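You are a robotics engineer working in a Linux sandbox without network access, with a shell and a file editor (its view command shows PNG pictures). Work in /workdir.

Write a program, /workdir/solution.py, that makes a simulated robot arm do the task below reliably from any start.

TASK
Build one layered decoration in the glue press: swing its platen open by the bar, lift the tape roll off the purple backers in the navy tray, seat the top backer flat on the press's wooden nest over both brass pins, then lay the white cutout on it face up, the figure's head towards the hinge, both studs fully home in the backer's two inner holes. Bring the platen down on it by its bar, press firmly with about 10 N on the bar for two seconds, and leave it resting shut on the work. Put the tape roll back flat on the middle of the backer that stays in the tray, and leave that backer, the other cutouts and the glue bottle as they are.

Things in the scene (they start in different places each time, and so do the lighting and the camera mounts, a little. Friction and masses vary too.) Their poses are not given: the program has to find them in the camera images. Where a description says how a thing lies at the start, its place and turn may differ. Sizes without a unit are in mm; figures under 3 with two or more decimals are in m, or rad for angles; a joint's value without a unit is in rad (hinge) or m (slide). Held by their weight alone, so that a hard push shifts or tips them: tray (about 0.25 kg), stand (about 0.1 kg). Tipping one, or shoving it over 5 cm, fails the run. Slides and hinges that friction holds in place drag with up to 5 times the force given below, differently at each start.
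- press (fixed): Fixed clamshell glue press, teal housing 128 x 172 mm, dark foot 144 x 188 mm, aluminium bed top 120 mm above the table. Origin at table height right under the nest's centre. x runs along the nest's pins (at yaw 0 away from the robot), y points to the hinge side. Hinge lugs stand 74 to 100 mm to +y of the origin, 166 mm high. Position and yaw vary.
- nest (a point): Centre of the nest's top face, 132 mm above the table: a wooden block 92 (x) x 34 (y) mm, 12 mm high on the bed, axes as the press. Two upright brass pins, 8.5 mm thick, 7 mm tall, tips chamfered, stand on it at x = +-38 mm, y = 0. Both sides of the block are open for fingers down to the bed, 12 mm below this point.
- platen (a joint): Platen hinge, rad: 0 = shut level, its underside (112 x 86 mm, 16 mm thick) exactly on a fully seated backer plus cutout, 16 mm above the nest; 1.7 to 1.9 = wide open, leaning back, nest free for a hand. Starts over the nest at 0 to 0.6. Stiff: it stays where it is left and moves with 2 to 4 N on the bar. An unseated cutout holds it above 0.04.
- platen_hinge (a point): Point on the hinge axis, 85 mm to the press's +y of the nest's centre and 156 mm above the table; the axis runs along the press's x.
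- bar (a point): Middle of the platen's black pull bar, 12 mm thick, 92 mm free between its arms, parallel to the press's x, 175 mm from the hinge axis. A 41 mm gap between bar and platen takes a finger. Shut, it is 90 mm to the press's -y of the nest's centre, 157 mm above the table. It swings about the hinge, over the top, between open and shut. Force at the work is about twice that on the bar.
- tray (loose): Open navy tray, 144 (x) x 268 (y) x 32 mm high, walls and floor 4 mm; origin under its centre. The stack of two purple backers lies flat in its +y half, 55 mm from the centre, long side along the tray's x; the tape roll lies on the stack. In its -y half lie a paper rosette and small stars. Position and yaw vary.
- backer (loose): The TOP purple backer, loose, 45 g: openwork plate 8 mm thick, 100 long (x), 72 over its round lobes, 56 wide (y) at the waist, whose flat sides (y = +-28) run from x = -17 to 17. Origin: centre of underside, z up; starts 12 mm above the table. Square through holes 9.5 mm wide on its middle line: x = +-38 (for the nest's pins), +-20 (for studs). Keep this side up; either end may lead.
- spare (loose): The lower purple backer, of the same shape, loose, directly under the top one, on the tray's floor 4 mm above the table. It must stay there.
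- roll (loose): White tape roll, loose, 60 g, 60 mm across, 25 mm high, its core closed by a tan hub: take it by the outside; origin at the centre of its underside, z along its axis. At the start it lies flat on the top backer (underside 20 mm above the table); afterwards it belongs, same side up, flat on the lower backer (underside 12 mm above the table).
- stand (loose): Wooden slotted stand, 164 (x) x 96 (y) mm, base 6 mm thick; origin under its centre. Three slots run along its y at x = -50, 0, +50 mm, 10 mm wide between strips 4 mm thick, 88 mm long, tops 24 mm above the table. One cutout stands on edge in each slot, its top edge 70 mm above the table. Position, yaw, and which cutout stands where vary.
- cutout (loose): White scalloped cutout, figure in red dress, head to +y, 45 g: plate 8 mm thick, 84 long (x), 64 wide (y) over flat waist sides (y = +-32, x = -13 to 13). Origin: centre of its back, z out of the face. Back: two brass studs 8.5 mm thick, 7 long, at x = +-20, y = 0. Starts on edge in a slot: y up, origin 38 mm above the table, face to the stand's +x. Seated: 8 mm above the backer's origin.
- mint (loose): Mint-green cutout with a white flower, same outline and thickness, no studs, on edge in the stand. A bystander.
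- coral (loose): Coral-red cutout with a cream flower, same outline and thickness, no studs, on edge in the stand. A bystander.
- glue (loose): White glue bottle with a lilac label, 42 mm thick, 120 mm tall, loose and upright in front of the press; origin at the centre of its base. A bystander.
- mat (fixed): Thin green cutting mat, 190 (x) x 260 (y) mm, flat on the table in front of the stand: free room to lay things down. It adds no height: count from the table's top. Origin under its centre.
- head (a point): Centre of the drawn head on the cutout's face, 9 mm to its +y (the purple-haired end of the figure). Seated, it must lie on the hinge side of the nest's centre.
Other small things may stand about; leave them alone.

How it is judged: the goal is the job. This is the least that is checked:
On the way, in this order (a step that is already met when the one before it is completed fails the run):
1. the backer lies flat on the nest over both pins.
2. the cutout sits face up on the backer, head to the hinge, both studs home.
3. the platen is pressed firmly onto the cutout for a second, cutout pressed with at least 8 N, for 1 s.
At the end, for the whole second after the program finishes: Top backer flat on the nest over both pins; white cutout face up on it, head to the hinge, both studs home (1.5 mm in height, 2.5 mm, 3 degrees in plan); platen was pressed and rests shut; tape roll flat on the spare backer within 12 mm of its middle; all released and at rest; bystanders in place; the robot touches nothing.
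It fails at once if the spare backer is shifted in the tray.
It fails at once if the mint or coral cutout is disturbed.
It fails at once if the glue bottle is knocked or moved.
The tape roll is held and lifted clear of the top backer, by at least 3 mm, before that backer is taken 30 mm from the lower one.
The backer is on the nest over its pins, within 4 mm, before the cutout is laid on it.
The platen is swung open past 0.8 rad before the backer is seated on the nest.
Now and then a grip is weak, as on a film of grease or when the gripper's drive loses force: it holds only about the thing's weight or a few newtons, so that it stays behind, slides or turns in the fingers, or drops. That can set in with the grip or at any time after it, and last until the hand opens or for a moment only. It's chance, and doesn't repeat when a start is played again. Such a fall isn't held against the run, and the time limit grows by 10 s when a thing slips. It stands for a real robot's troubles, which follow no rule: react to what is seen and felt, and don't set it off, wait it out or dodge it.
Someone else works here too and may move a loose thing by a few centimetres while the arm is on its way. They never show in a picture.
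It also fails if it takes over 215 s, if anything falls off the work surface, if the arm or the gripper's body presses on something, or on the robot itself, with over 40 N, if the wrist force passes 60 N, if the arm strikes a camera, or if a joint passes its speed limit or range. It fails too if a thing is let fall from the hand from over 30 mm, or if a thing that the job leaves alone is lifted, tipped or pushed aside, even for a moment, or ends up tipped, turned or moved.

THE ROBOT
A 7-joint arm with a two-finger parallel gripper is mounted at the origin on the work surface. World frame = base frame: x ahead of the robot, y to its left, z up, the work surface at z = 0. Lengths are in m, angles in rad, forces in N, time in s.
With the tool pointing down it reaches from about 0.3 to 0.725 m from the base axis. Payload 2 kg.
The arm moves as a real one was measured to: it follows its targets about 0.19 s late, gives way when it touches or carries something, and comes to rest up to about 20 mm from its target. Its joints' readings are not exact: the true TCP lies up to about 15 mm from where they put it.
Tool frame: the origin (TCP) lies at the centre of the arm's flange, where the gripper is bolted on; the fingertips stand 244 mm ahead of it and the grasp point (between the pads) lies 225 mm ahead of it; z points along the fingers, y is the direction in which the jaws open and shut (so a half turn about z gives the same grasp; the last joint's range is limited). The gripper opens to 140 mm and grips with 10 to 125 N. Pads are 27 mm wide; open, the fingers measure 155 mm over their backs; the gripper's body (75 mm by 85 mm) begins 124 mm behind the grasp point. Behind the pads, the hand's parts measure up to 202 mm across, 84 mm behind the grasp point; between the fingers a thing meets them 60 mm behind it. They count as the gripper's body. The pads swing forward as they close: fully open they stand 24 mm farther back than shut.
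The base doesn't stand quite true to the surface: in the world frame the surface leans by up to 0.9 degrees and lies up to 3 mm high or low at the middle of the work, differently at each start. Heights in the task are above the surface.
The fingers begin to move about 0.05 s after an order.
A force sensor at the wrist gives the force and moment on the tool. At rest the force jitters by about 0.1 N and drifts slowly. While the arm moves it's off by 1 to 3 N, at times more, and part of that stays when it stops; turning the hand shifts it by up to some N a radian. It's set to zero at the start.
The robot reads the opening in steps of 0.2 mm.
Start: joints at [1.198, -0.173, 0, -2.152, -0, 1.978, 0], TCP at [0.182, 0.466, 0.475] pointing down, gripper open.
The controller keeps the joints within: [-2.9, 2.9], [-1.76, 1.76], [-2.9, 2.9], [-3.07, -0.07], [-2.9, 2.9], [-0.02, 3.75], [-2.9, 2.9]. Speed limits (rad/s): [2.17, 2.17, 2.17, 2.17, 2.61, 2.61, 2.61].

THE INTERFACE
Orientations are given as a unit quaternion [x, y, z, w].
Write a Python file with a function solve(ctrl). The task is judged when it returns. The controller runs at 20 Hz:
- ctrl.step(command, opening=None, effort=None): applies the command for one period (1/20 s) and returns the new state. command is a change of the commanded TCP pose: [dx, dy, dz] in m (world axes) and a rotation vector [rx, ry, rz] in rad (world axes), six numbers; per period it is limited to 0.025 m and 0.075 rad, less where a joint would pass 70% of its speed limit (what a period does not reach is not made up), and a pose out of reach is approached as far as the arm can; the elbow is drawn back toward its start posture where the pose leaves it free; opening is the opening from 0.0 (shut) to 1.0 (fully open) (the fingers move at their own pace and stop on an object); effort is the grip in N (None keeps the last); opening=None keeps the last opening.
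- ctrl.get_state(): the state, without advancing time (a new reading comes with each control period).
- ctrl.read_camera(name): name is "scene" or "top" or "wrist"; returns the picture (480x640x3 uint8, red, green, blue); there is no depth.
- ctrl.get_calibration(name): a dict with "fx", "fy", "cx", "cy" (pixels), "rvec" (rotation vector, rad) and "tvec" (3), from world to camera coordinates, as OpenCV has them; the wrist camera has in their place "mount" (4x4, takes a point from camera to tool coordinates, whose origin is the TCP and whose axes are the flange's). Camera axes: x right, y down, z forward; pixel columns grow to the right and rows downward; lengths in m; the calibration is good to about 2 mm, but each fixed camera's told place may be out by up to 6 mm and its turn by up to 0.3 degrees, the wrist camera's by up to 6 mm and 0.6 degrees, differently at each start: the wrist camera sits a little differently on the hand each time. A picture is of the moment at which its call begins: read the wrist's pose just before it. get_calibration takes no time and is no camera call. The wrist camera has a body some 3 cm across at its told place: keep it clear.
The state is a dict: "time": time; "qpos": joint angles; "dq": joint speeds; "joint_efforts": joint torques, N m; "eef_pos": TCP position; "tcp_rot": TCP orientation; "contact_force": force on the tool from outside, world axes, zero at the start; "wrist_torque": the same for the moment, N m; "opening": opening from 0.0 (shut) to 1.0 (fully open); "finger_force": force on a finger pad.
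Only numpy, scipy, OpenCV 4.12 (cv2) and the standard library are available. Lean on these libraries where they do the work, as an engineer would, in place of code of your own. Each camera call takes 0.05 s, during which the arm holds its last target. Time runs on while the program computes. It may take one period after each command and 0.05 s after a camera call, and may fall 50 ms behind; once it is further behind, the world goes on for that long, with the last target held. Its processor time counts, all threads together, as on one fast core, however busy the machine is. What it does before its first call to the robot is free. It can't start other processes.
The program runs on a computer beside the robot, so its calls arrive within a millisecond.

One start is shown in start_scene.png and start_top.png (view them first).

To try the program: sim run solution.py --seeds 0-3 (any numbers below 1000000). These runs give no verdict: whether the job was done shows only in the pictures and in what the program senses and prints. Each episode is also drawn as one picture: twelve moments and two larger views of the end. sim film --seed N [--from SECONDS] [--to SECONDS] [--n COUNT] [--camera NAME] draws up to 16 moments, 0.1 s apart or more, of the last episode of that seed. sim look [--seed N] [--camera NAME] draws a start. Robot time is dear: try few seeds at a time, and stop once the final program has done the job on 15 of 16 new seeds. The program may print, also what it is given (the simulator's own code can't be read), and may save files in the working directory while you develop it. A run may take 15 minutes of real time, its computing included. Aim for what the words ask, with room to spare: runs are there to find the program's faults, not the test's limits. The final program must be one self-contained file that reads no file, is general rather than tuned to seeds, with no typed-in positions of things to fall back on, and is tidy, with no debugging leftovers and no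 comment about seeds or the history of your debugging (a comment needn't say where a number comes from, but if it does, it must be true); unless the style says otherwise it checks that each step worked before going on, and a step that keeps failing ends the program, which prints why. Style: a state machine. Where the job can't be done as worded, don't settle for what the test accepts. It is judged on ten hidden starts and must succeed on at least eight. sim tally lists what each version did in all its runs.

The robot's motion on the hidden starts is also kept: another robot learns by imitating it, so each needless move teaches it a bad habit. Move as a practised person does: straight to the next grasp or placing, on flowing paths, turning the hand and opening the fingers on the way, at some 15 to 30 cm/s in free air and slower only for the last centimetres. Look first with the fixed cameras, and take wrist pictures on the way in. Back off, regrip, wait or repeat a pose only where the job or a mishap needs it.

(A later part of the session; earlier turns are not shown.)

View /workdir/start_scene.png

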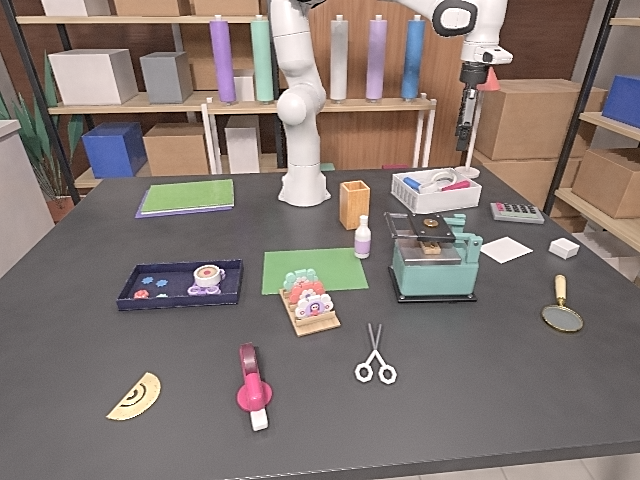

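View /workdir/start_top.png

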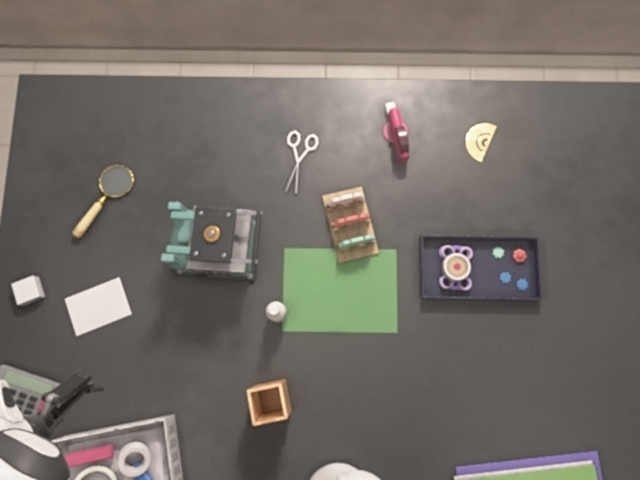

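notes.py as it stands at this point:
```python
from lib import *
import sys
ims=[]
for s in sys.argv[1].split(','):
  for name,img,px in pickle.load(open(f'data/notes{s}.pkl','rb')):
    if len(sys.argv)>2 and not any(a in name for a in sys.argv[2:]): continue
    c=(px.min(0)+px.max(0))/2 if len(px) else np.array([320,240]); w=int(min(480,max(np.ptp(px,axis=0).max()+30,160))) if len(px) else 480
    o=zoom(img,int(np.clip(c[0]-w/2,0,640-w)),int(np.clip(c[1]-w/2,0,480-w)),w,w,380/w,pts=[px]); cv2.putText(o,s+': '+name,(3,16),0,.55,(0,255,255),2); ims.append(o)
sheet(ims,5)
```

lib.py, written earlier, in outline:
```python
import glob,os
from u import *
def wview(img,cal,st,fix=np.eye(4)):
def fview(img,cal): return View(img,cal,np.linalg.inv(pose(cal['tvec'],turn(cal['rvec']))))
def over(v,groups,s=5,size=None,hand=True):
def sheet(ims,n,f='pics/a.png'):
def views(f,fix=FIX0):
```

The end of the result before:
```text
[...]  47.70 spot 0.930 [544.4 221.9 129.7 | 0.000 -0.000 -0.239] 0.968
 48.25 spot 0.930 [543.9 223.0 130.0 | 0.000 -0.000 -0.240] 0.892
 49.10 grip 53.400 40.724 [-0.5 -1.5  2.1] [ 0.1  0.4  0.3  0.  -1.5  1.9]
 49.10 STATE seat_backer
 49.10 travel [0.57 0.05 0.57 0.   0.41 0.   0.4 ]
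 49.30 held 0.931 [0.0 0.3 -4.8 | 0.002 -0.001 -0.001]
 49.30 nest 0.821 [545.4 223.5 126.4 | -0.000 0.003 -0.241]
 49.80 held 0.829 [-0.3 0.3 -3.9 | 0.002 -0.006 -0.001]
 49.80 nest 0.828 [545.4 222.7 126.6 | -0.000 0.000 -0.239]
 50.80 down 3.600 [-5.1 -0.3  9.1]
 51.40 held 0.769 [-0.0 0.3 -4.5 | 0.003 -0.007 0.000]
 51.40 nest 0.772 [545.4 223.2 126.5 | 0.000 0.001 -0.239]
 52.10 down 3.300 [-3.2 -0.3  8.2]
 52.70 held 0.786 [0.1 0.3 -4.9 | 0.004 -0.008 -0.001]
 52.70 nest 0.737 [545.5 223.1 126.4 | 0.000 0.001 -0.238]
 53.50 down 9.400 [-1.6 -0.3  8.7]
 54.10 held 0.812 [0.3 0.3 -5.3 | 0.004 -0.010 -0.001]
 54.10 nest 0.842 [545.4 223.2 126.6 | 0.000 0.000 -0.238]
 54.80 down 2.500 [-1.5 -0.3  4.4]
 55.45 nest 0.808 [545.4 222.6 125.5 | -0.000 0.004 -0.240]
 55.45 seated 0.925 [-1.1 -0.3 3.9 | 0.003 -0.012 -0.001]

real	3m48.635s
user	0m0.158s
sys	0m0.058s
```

```bash
cd /workdir; cat data/log1.txt | head -75; python3 notes.py 0 '1.9 ' '3.3 ' '7.9 ' '10.0 ' '10.1 ' '11.2 ' '11.3 ' 15.9 16.3 16.4 17.5 17.6 20.3 20.8 20.9 26.7; cp pics/a.png pics/b.png; python3 notes.py 1
```

View /workdir/pics/b.png

View /workdir/pics/a.png

```text
  0.00 STATE survey
  0.10 stand 0.668
  0.10 slot [  5.25 -19.75  72.25]
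  0.10 mat 0.911
  0.17 roll 0.927
  0.17 backer 0.682
  0.17 press 0.908
  0.26 glue bottle 1.000
  0.26 survey [569.3 335.1 132.0 | -0.000 -0.000 0.221] 0.407 -0.050 [429.0 119.0 0.0 | 0.000 0.000 0.000]
  0.26 STATE open_platen
  0.26 travel [2.08 0.06 2.08 0.   2.08 0.   0.4 ]
  1.71 align 0.880 [ 0.015 -0.015  0.011 -0.007 -0.012 -0.018]
  1.71 platen 0.772 [568.1 337.4 129.4 | -0.001 0.002 0.224] 0.382
  2.56 platen 0.917 [567.8 339.0 123.8 | -0.002 -0.001 0.223] 0.387
  3.06 platen 0.894 [567.5 339.5 124.1 | -0.000 -0.002 0.221] 0.390
  3.61 platen 0.864 [567.3 339.8 125.0 | 0.000 -0.001 0.224] 0.390
  4.91 grip 10.000 40.366 [-2.  -0.9  1.1] [-0.9 -0.2 -0.3  0.2  0.4  0.1]
  7.31 opened 1.820 [-0.9  5.3  9.9 10.9  9.1  9.1 10.1  8.8  5.7 -1. ]
  8.26 nest 0.921 [567.3 335.9 124.7 | 0.001 -0.001 0.216]
  8.31 STATE take_roll
  8.31 travel [2.75 0.   0.4  0.   2.75 0.27 1.38]
 10.56 spot 0.986 [551.9 -170.5 21.2 | -0.000 -0.000 -0.000] 0.982
 11.16 spot 0.987 [551.4 -169.2 18.7 | -0.000 0.000 -0.000] 0.999
 11.76 spot 0.974 [551.7 -168.4 16.9 | -0.001 0.000 -0.000] 1.000
 12.66 grip 58.600 25.261 [-0.3  0.5 -0.3] [-2.1  1.2 -4.9  4.5  1.6  1.9]
 12.66 STATE park_roll
 12.66 roll place [498.6 11.1 3.0 | -3.138 0.002 0.002] 0.027
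 12.66 travel [1.29 0.08 0.69 0.2  1.09 0.07 0.66]
 14.56 down -2.400 [-1.3  0.6  3.9]
 15.21 spot 0.974 [504.2 11.1 -2.4 | -0.001 0.000 -0.000] 0.999
 15.21 STATE take_backer
 15.21 travel [1.08 0.04 1.08 0.   1.08 0.   0.4 ]
 15.86 spot 1.000 [555.6 -167.8 8.9 | 0.001 0.001 0.004] 0.645
 16.46 spot 0.994 [555.6 -169.1 6.9 | -0.002 0.002 0.003] 0.935
 17.01 spot 0.993 [555.4 -168.2 6.7 | -0.002 0.001 0.005] 0.837
 17.86 grip 53.800 40.871 [ 0.1  0.1 -0.6] [ 0.5  1.6 -4.   0.6 -3.1  1.8]
 17.86 STATE seat_backer
 17.86 travel [2.47 0.16 1.01 0.2  2.27 0.   0.4 ]
 19.96 held 0.928 [-0.1 0.4 0.7 | -0.003 -0.003 -0.000]
 19.96 nest 0.712 [567.2 339.9 125.5 | -0.000 0.001 0.225]
 20.46 held 0.946 [0.3 0.4 -0.1 | -0.002 -0.005 -0.002]
 20.46 nest 0.825 [566.3 341.2 126.0 | 0.000 0.001 0.227]
 20.71 down 12.000 [-3.1 -2.6  8.2]
 21.31 held 0.955 [0.3 0.4 -0.3 | -0.001 -0.010 -0.001]
 21.31 nest 0.836 [566.2 341.3 125.3 | 0.000 0.001 0.228]
 22.16 STATE seat_backer
 22.16 travel [0.54 0.04 0.54 0.   0.41 0.   0.4 ]
 22.31 held 0.927 [0.4 0.4 -0.6 | -0.000 -0.010 -0.001]
 22.31 nest 0.772 [566.1 341.0 124.7 | 0.000 0.001 0.226]
 22.86 held 0.909 [0.5 0.4 -0.5 | -0.001 -0.013 -0.001]
 22.86 nest 0.895 [566.2 340.3 122.9 | 0.000 0.001 0.228]
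 23.06 down 21.200 [-1.7 -0.7  9.8]
 23.66 held 0.973 [0.4 0.4 -0.6 | -0.001 -0.015 -0.000]
 23.66 nest 0.757 [565.8 340.2 122.1 | 0.000 0.000 0.228]
 24.31 STATE seat_backer
 24.31 travel [0.51 0.03 0.51 0.   0.42 0.   0.4 ]
 24.46 held 0.955 [0.5 0.4 -0.7 | -0.002 -0.015 -0.001]
 24.46 nest 0.757 [565.9 340.3 122.2 | 0.000 0.000 0.227]
 24.96 held 0.919 [0.6 0.4 -1.0 | -0.001 -0.010 -0.001]
 24.96 nest 0.911 [566.3 340.2 122.4 | 0.000 0.001 0.227]
 25.21 down 14.800 [-3.3 -2.   9. ]
 25.81 held 0.927 [0.5 0.3 -0.8 | -0.002 -0.013 -0.002]
 25.81 nest 0.803 [566.0 341.1 124.1 | 0.001 0.001 0.229]
 26.56 STATE seat_backer
 26.56 travel [0.54 0.04 0.54 0.   0.41 0.   0.4 ]
 26.71 held 0.927 [0.6 0.4 -0.7 | -0.000 -0.016 -0.001]
 26.71 nest 0.800 [566.2 340.4 123.0 | 0.000 0.000 0.227]
 27.26 held 0.927 [0.7 0.4 -1.2 | -0.000 -0.010 -0.001]
 27.26 nest 0.818 [566.3 340.5 123.6 | 0.000 -0.000 0.227]
 27.51 down 13.700 [-3.9 -2.4  9.3]
 28.11 held 0.927 [0.6 0.3 -0.8 | -0.000 -0.015 -0.002]
 28.11 nest 0.891 [566.3 340.4 122.7 | 0.000 0.001 0.227]
```

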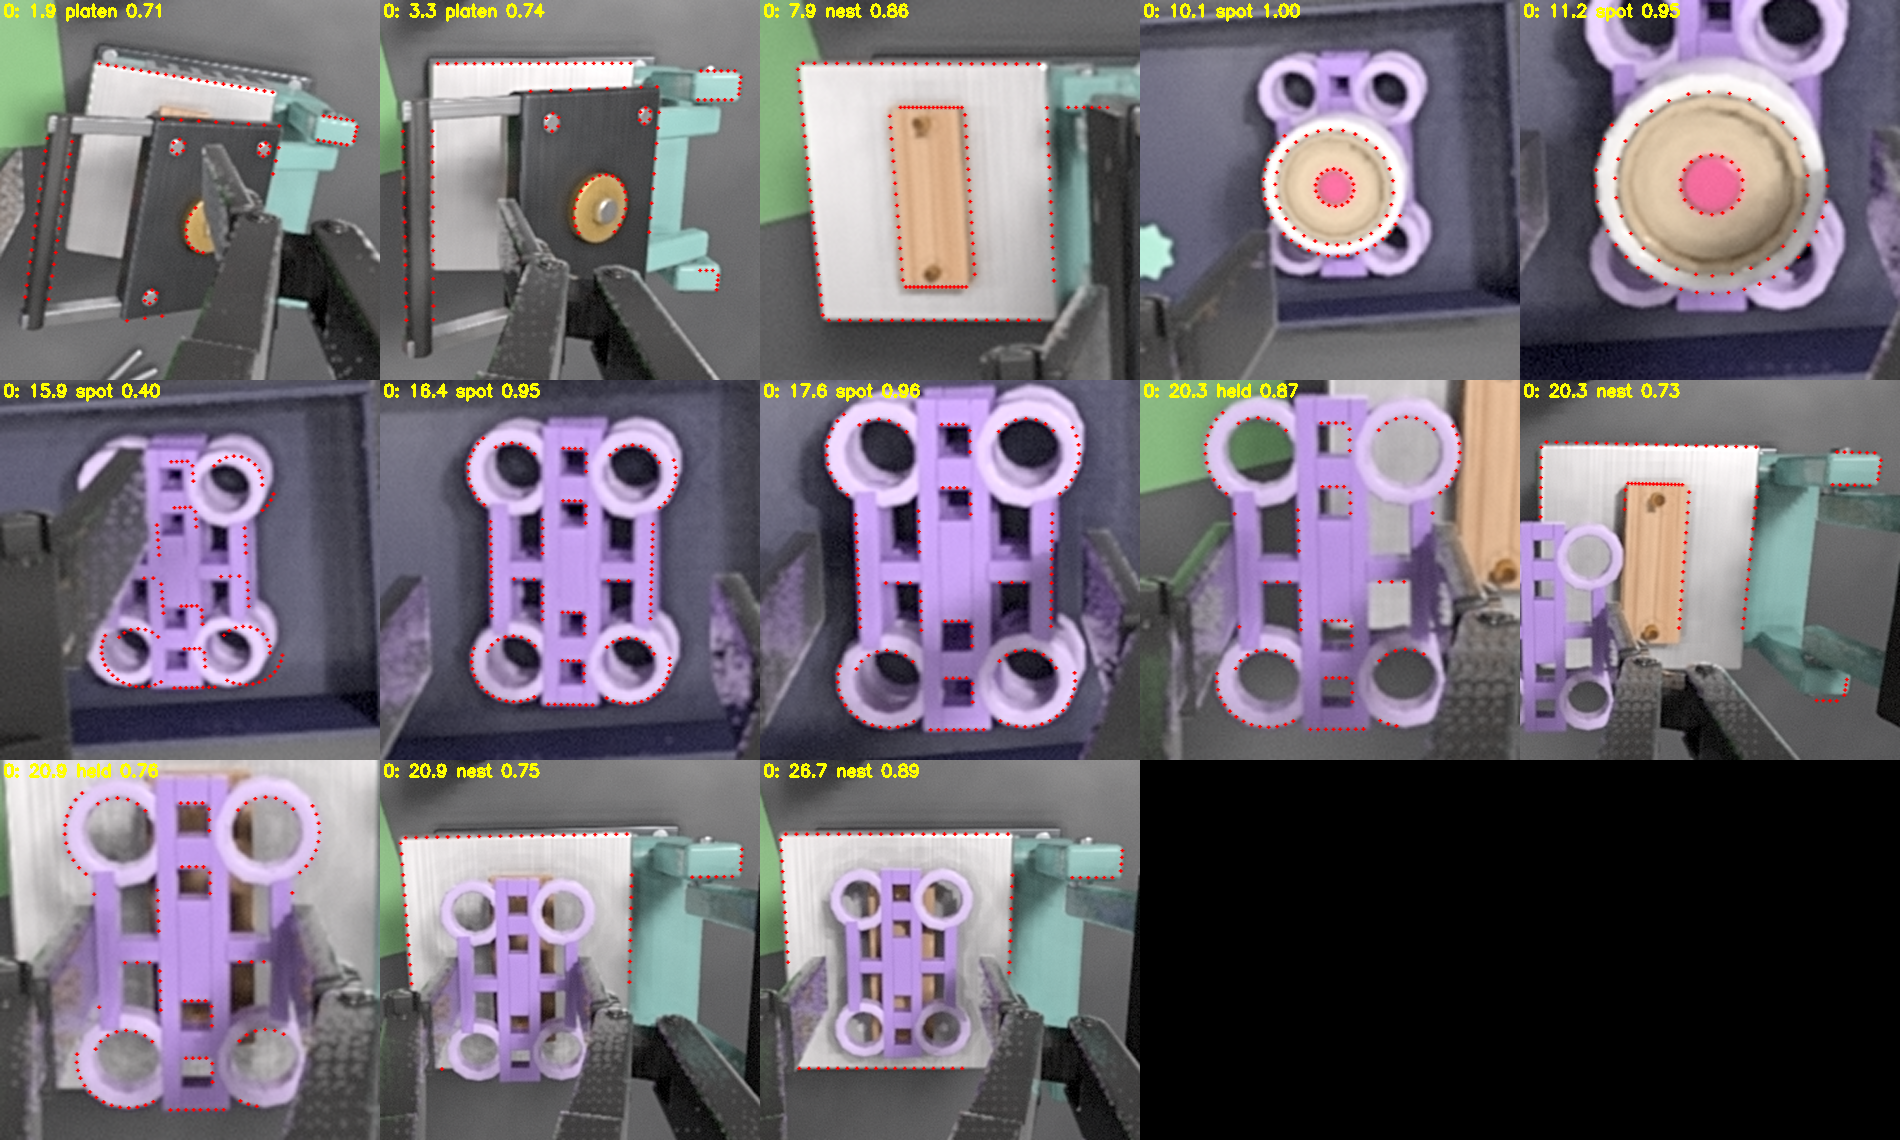

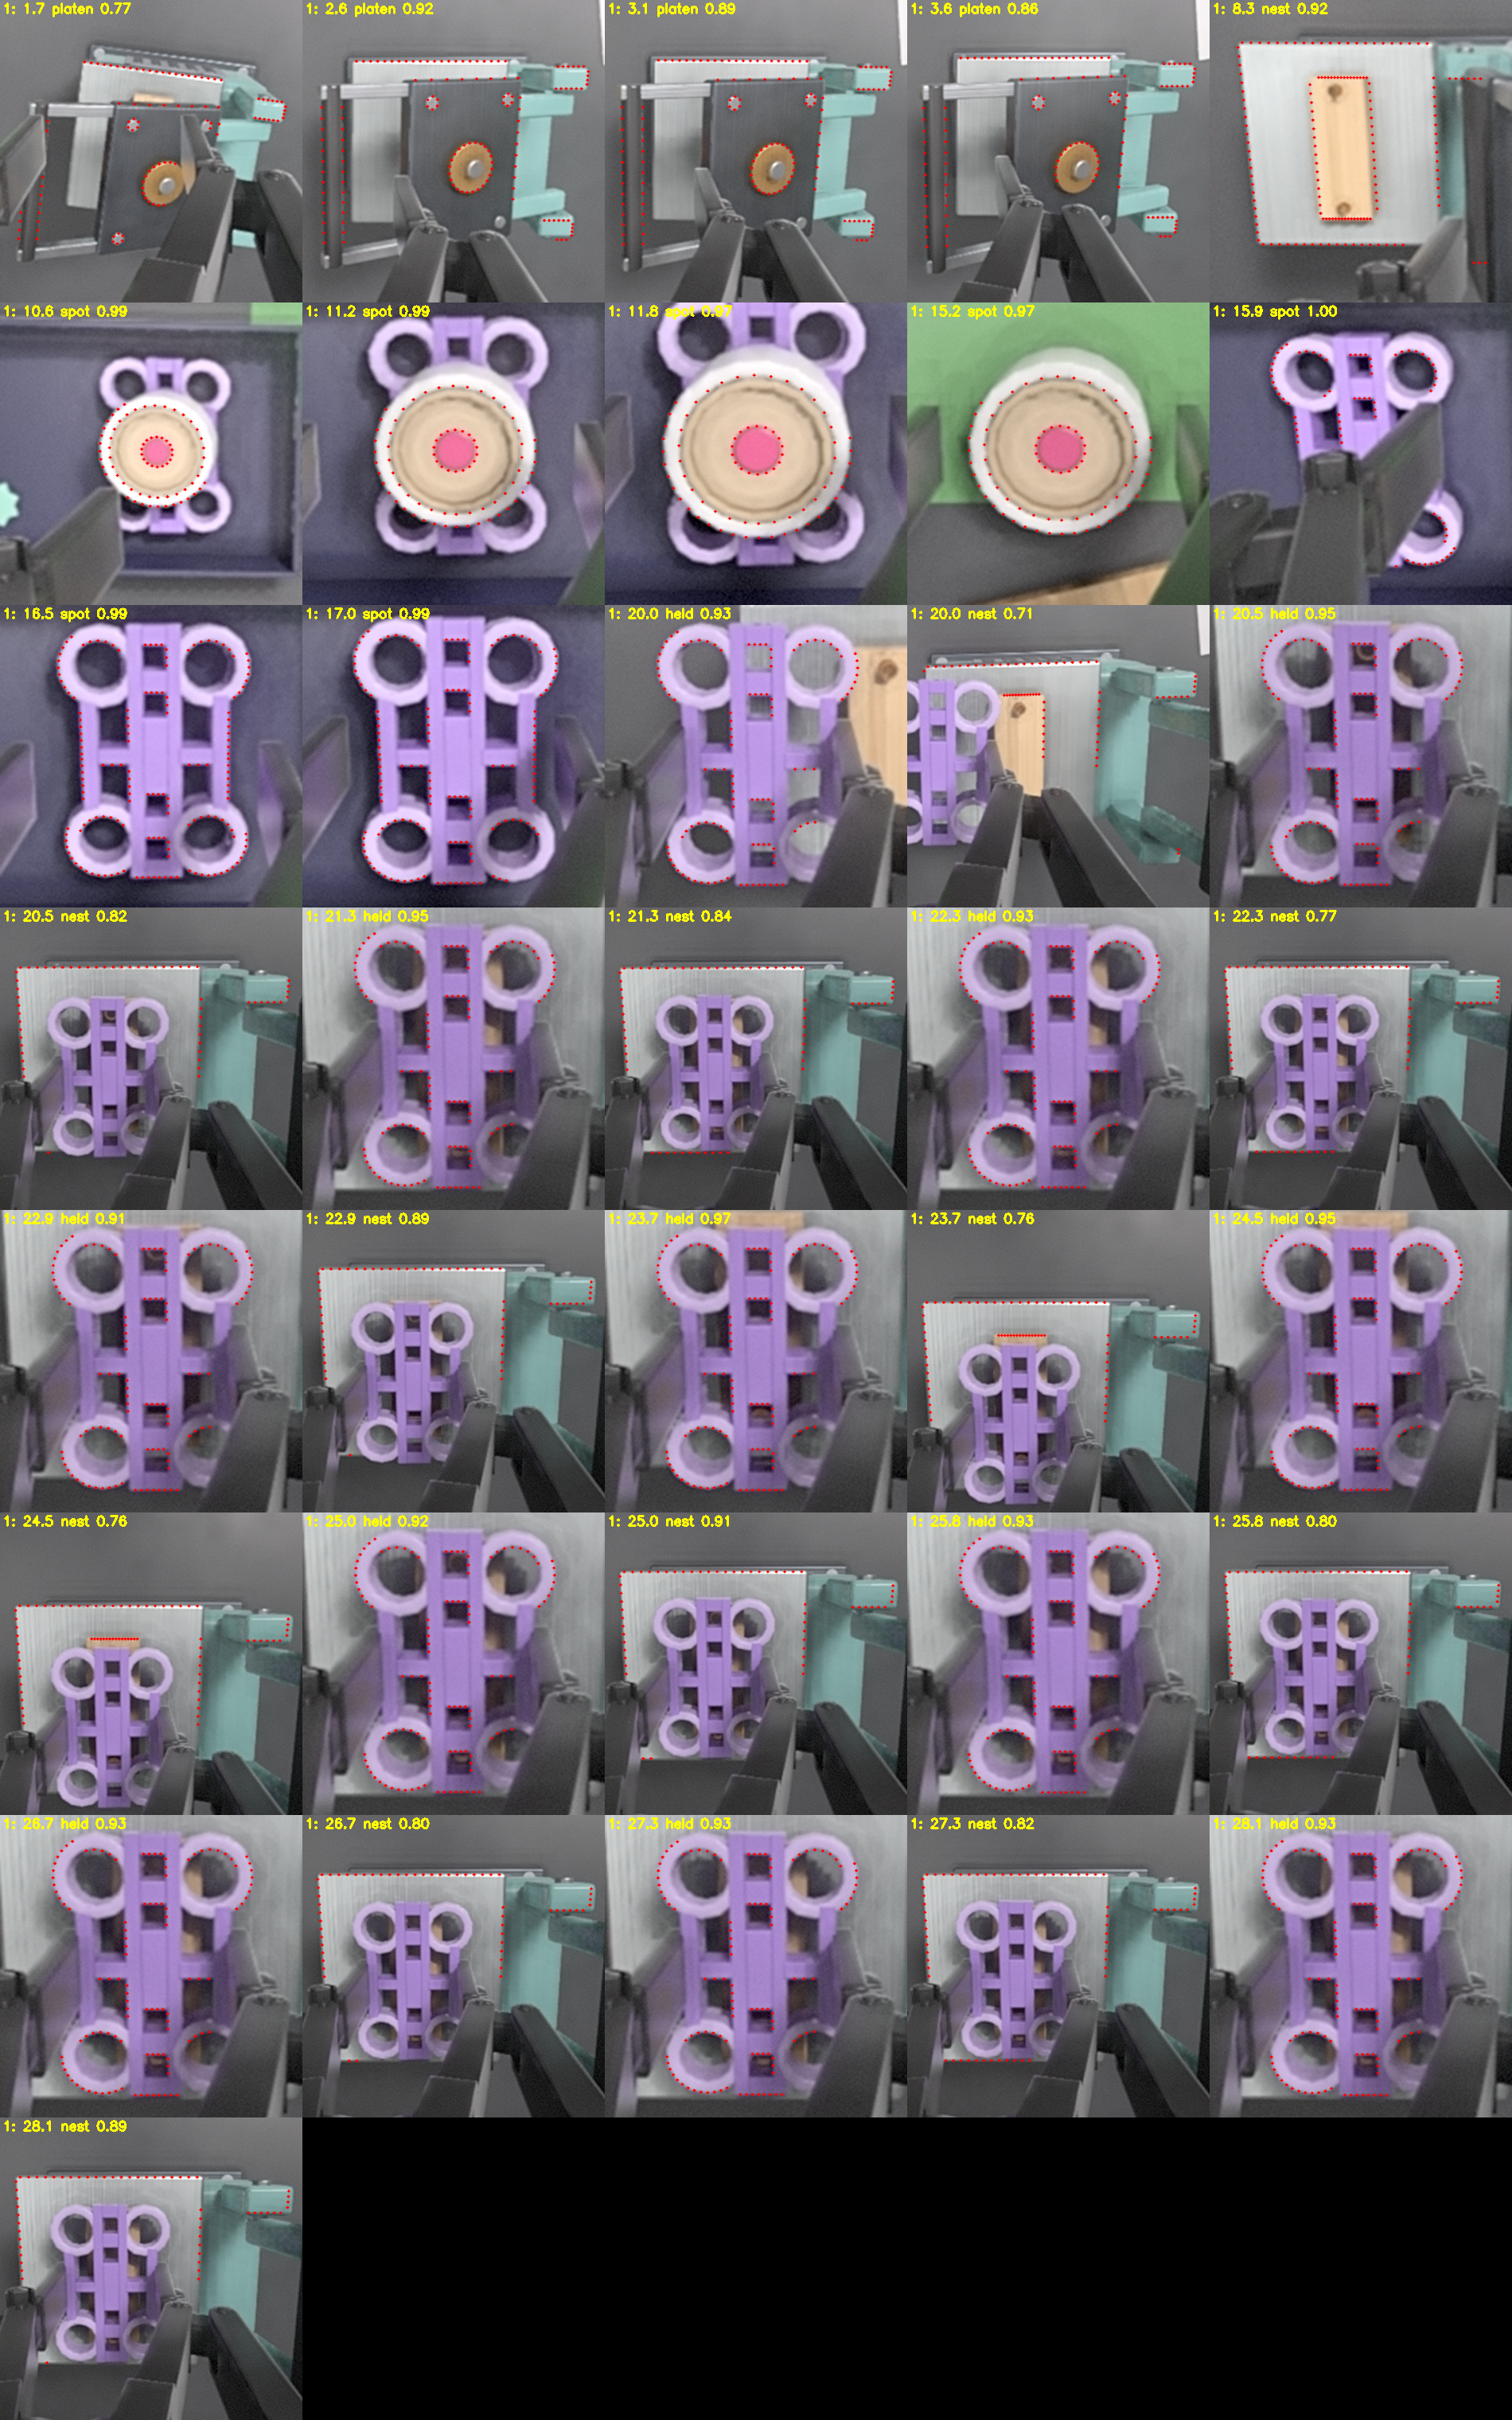

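```bash
cd /workdir; cat > pl.py <<'E'
from lib import *
import sys
log,pics=pickle.load(open(f'data/run{sys.argv[1]}.pkl','rb'))
if len(sys.argv)>2: log=[l for l in log if float(sys.argv[2])<l['time']<float(sys.argv[3])]
g=lambda k:np.array([l[k] for l in log]); t=g('time')
H=np.array([(l['mounting']@flange(l)@pose((0,0,REACH)))[:3,3] for l in log])
v=np.linalg.norm(np.gradient(H,t,axis=0),axis=1)
plot([('err',t,np.clip(g('err')[:,:3]*1000,-10,10)),('rot',t,np.clip(g('err')[:,3:]*1000,-30,30)),('F',t,g('contact_force')),('trim',t,g('trim')),('z, speed',t,np.c_[H[:,2],np.minimum(v,.5)]),('gap,ff',t,np.c_[g('opening')*140,g('finger_force')])],W=1900,H=240)
E
python3 pl.py 1
```

View /workdir/pics/p.png

View /workdir/pics/film_16_1.png

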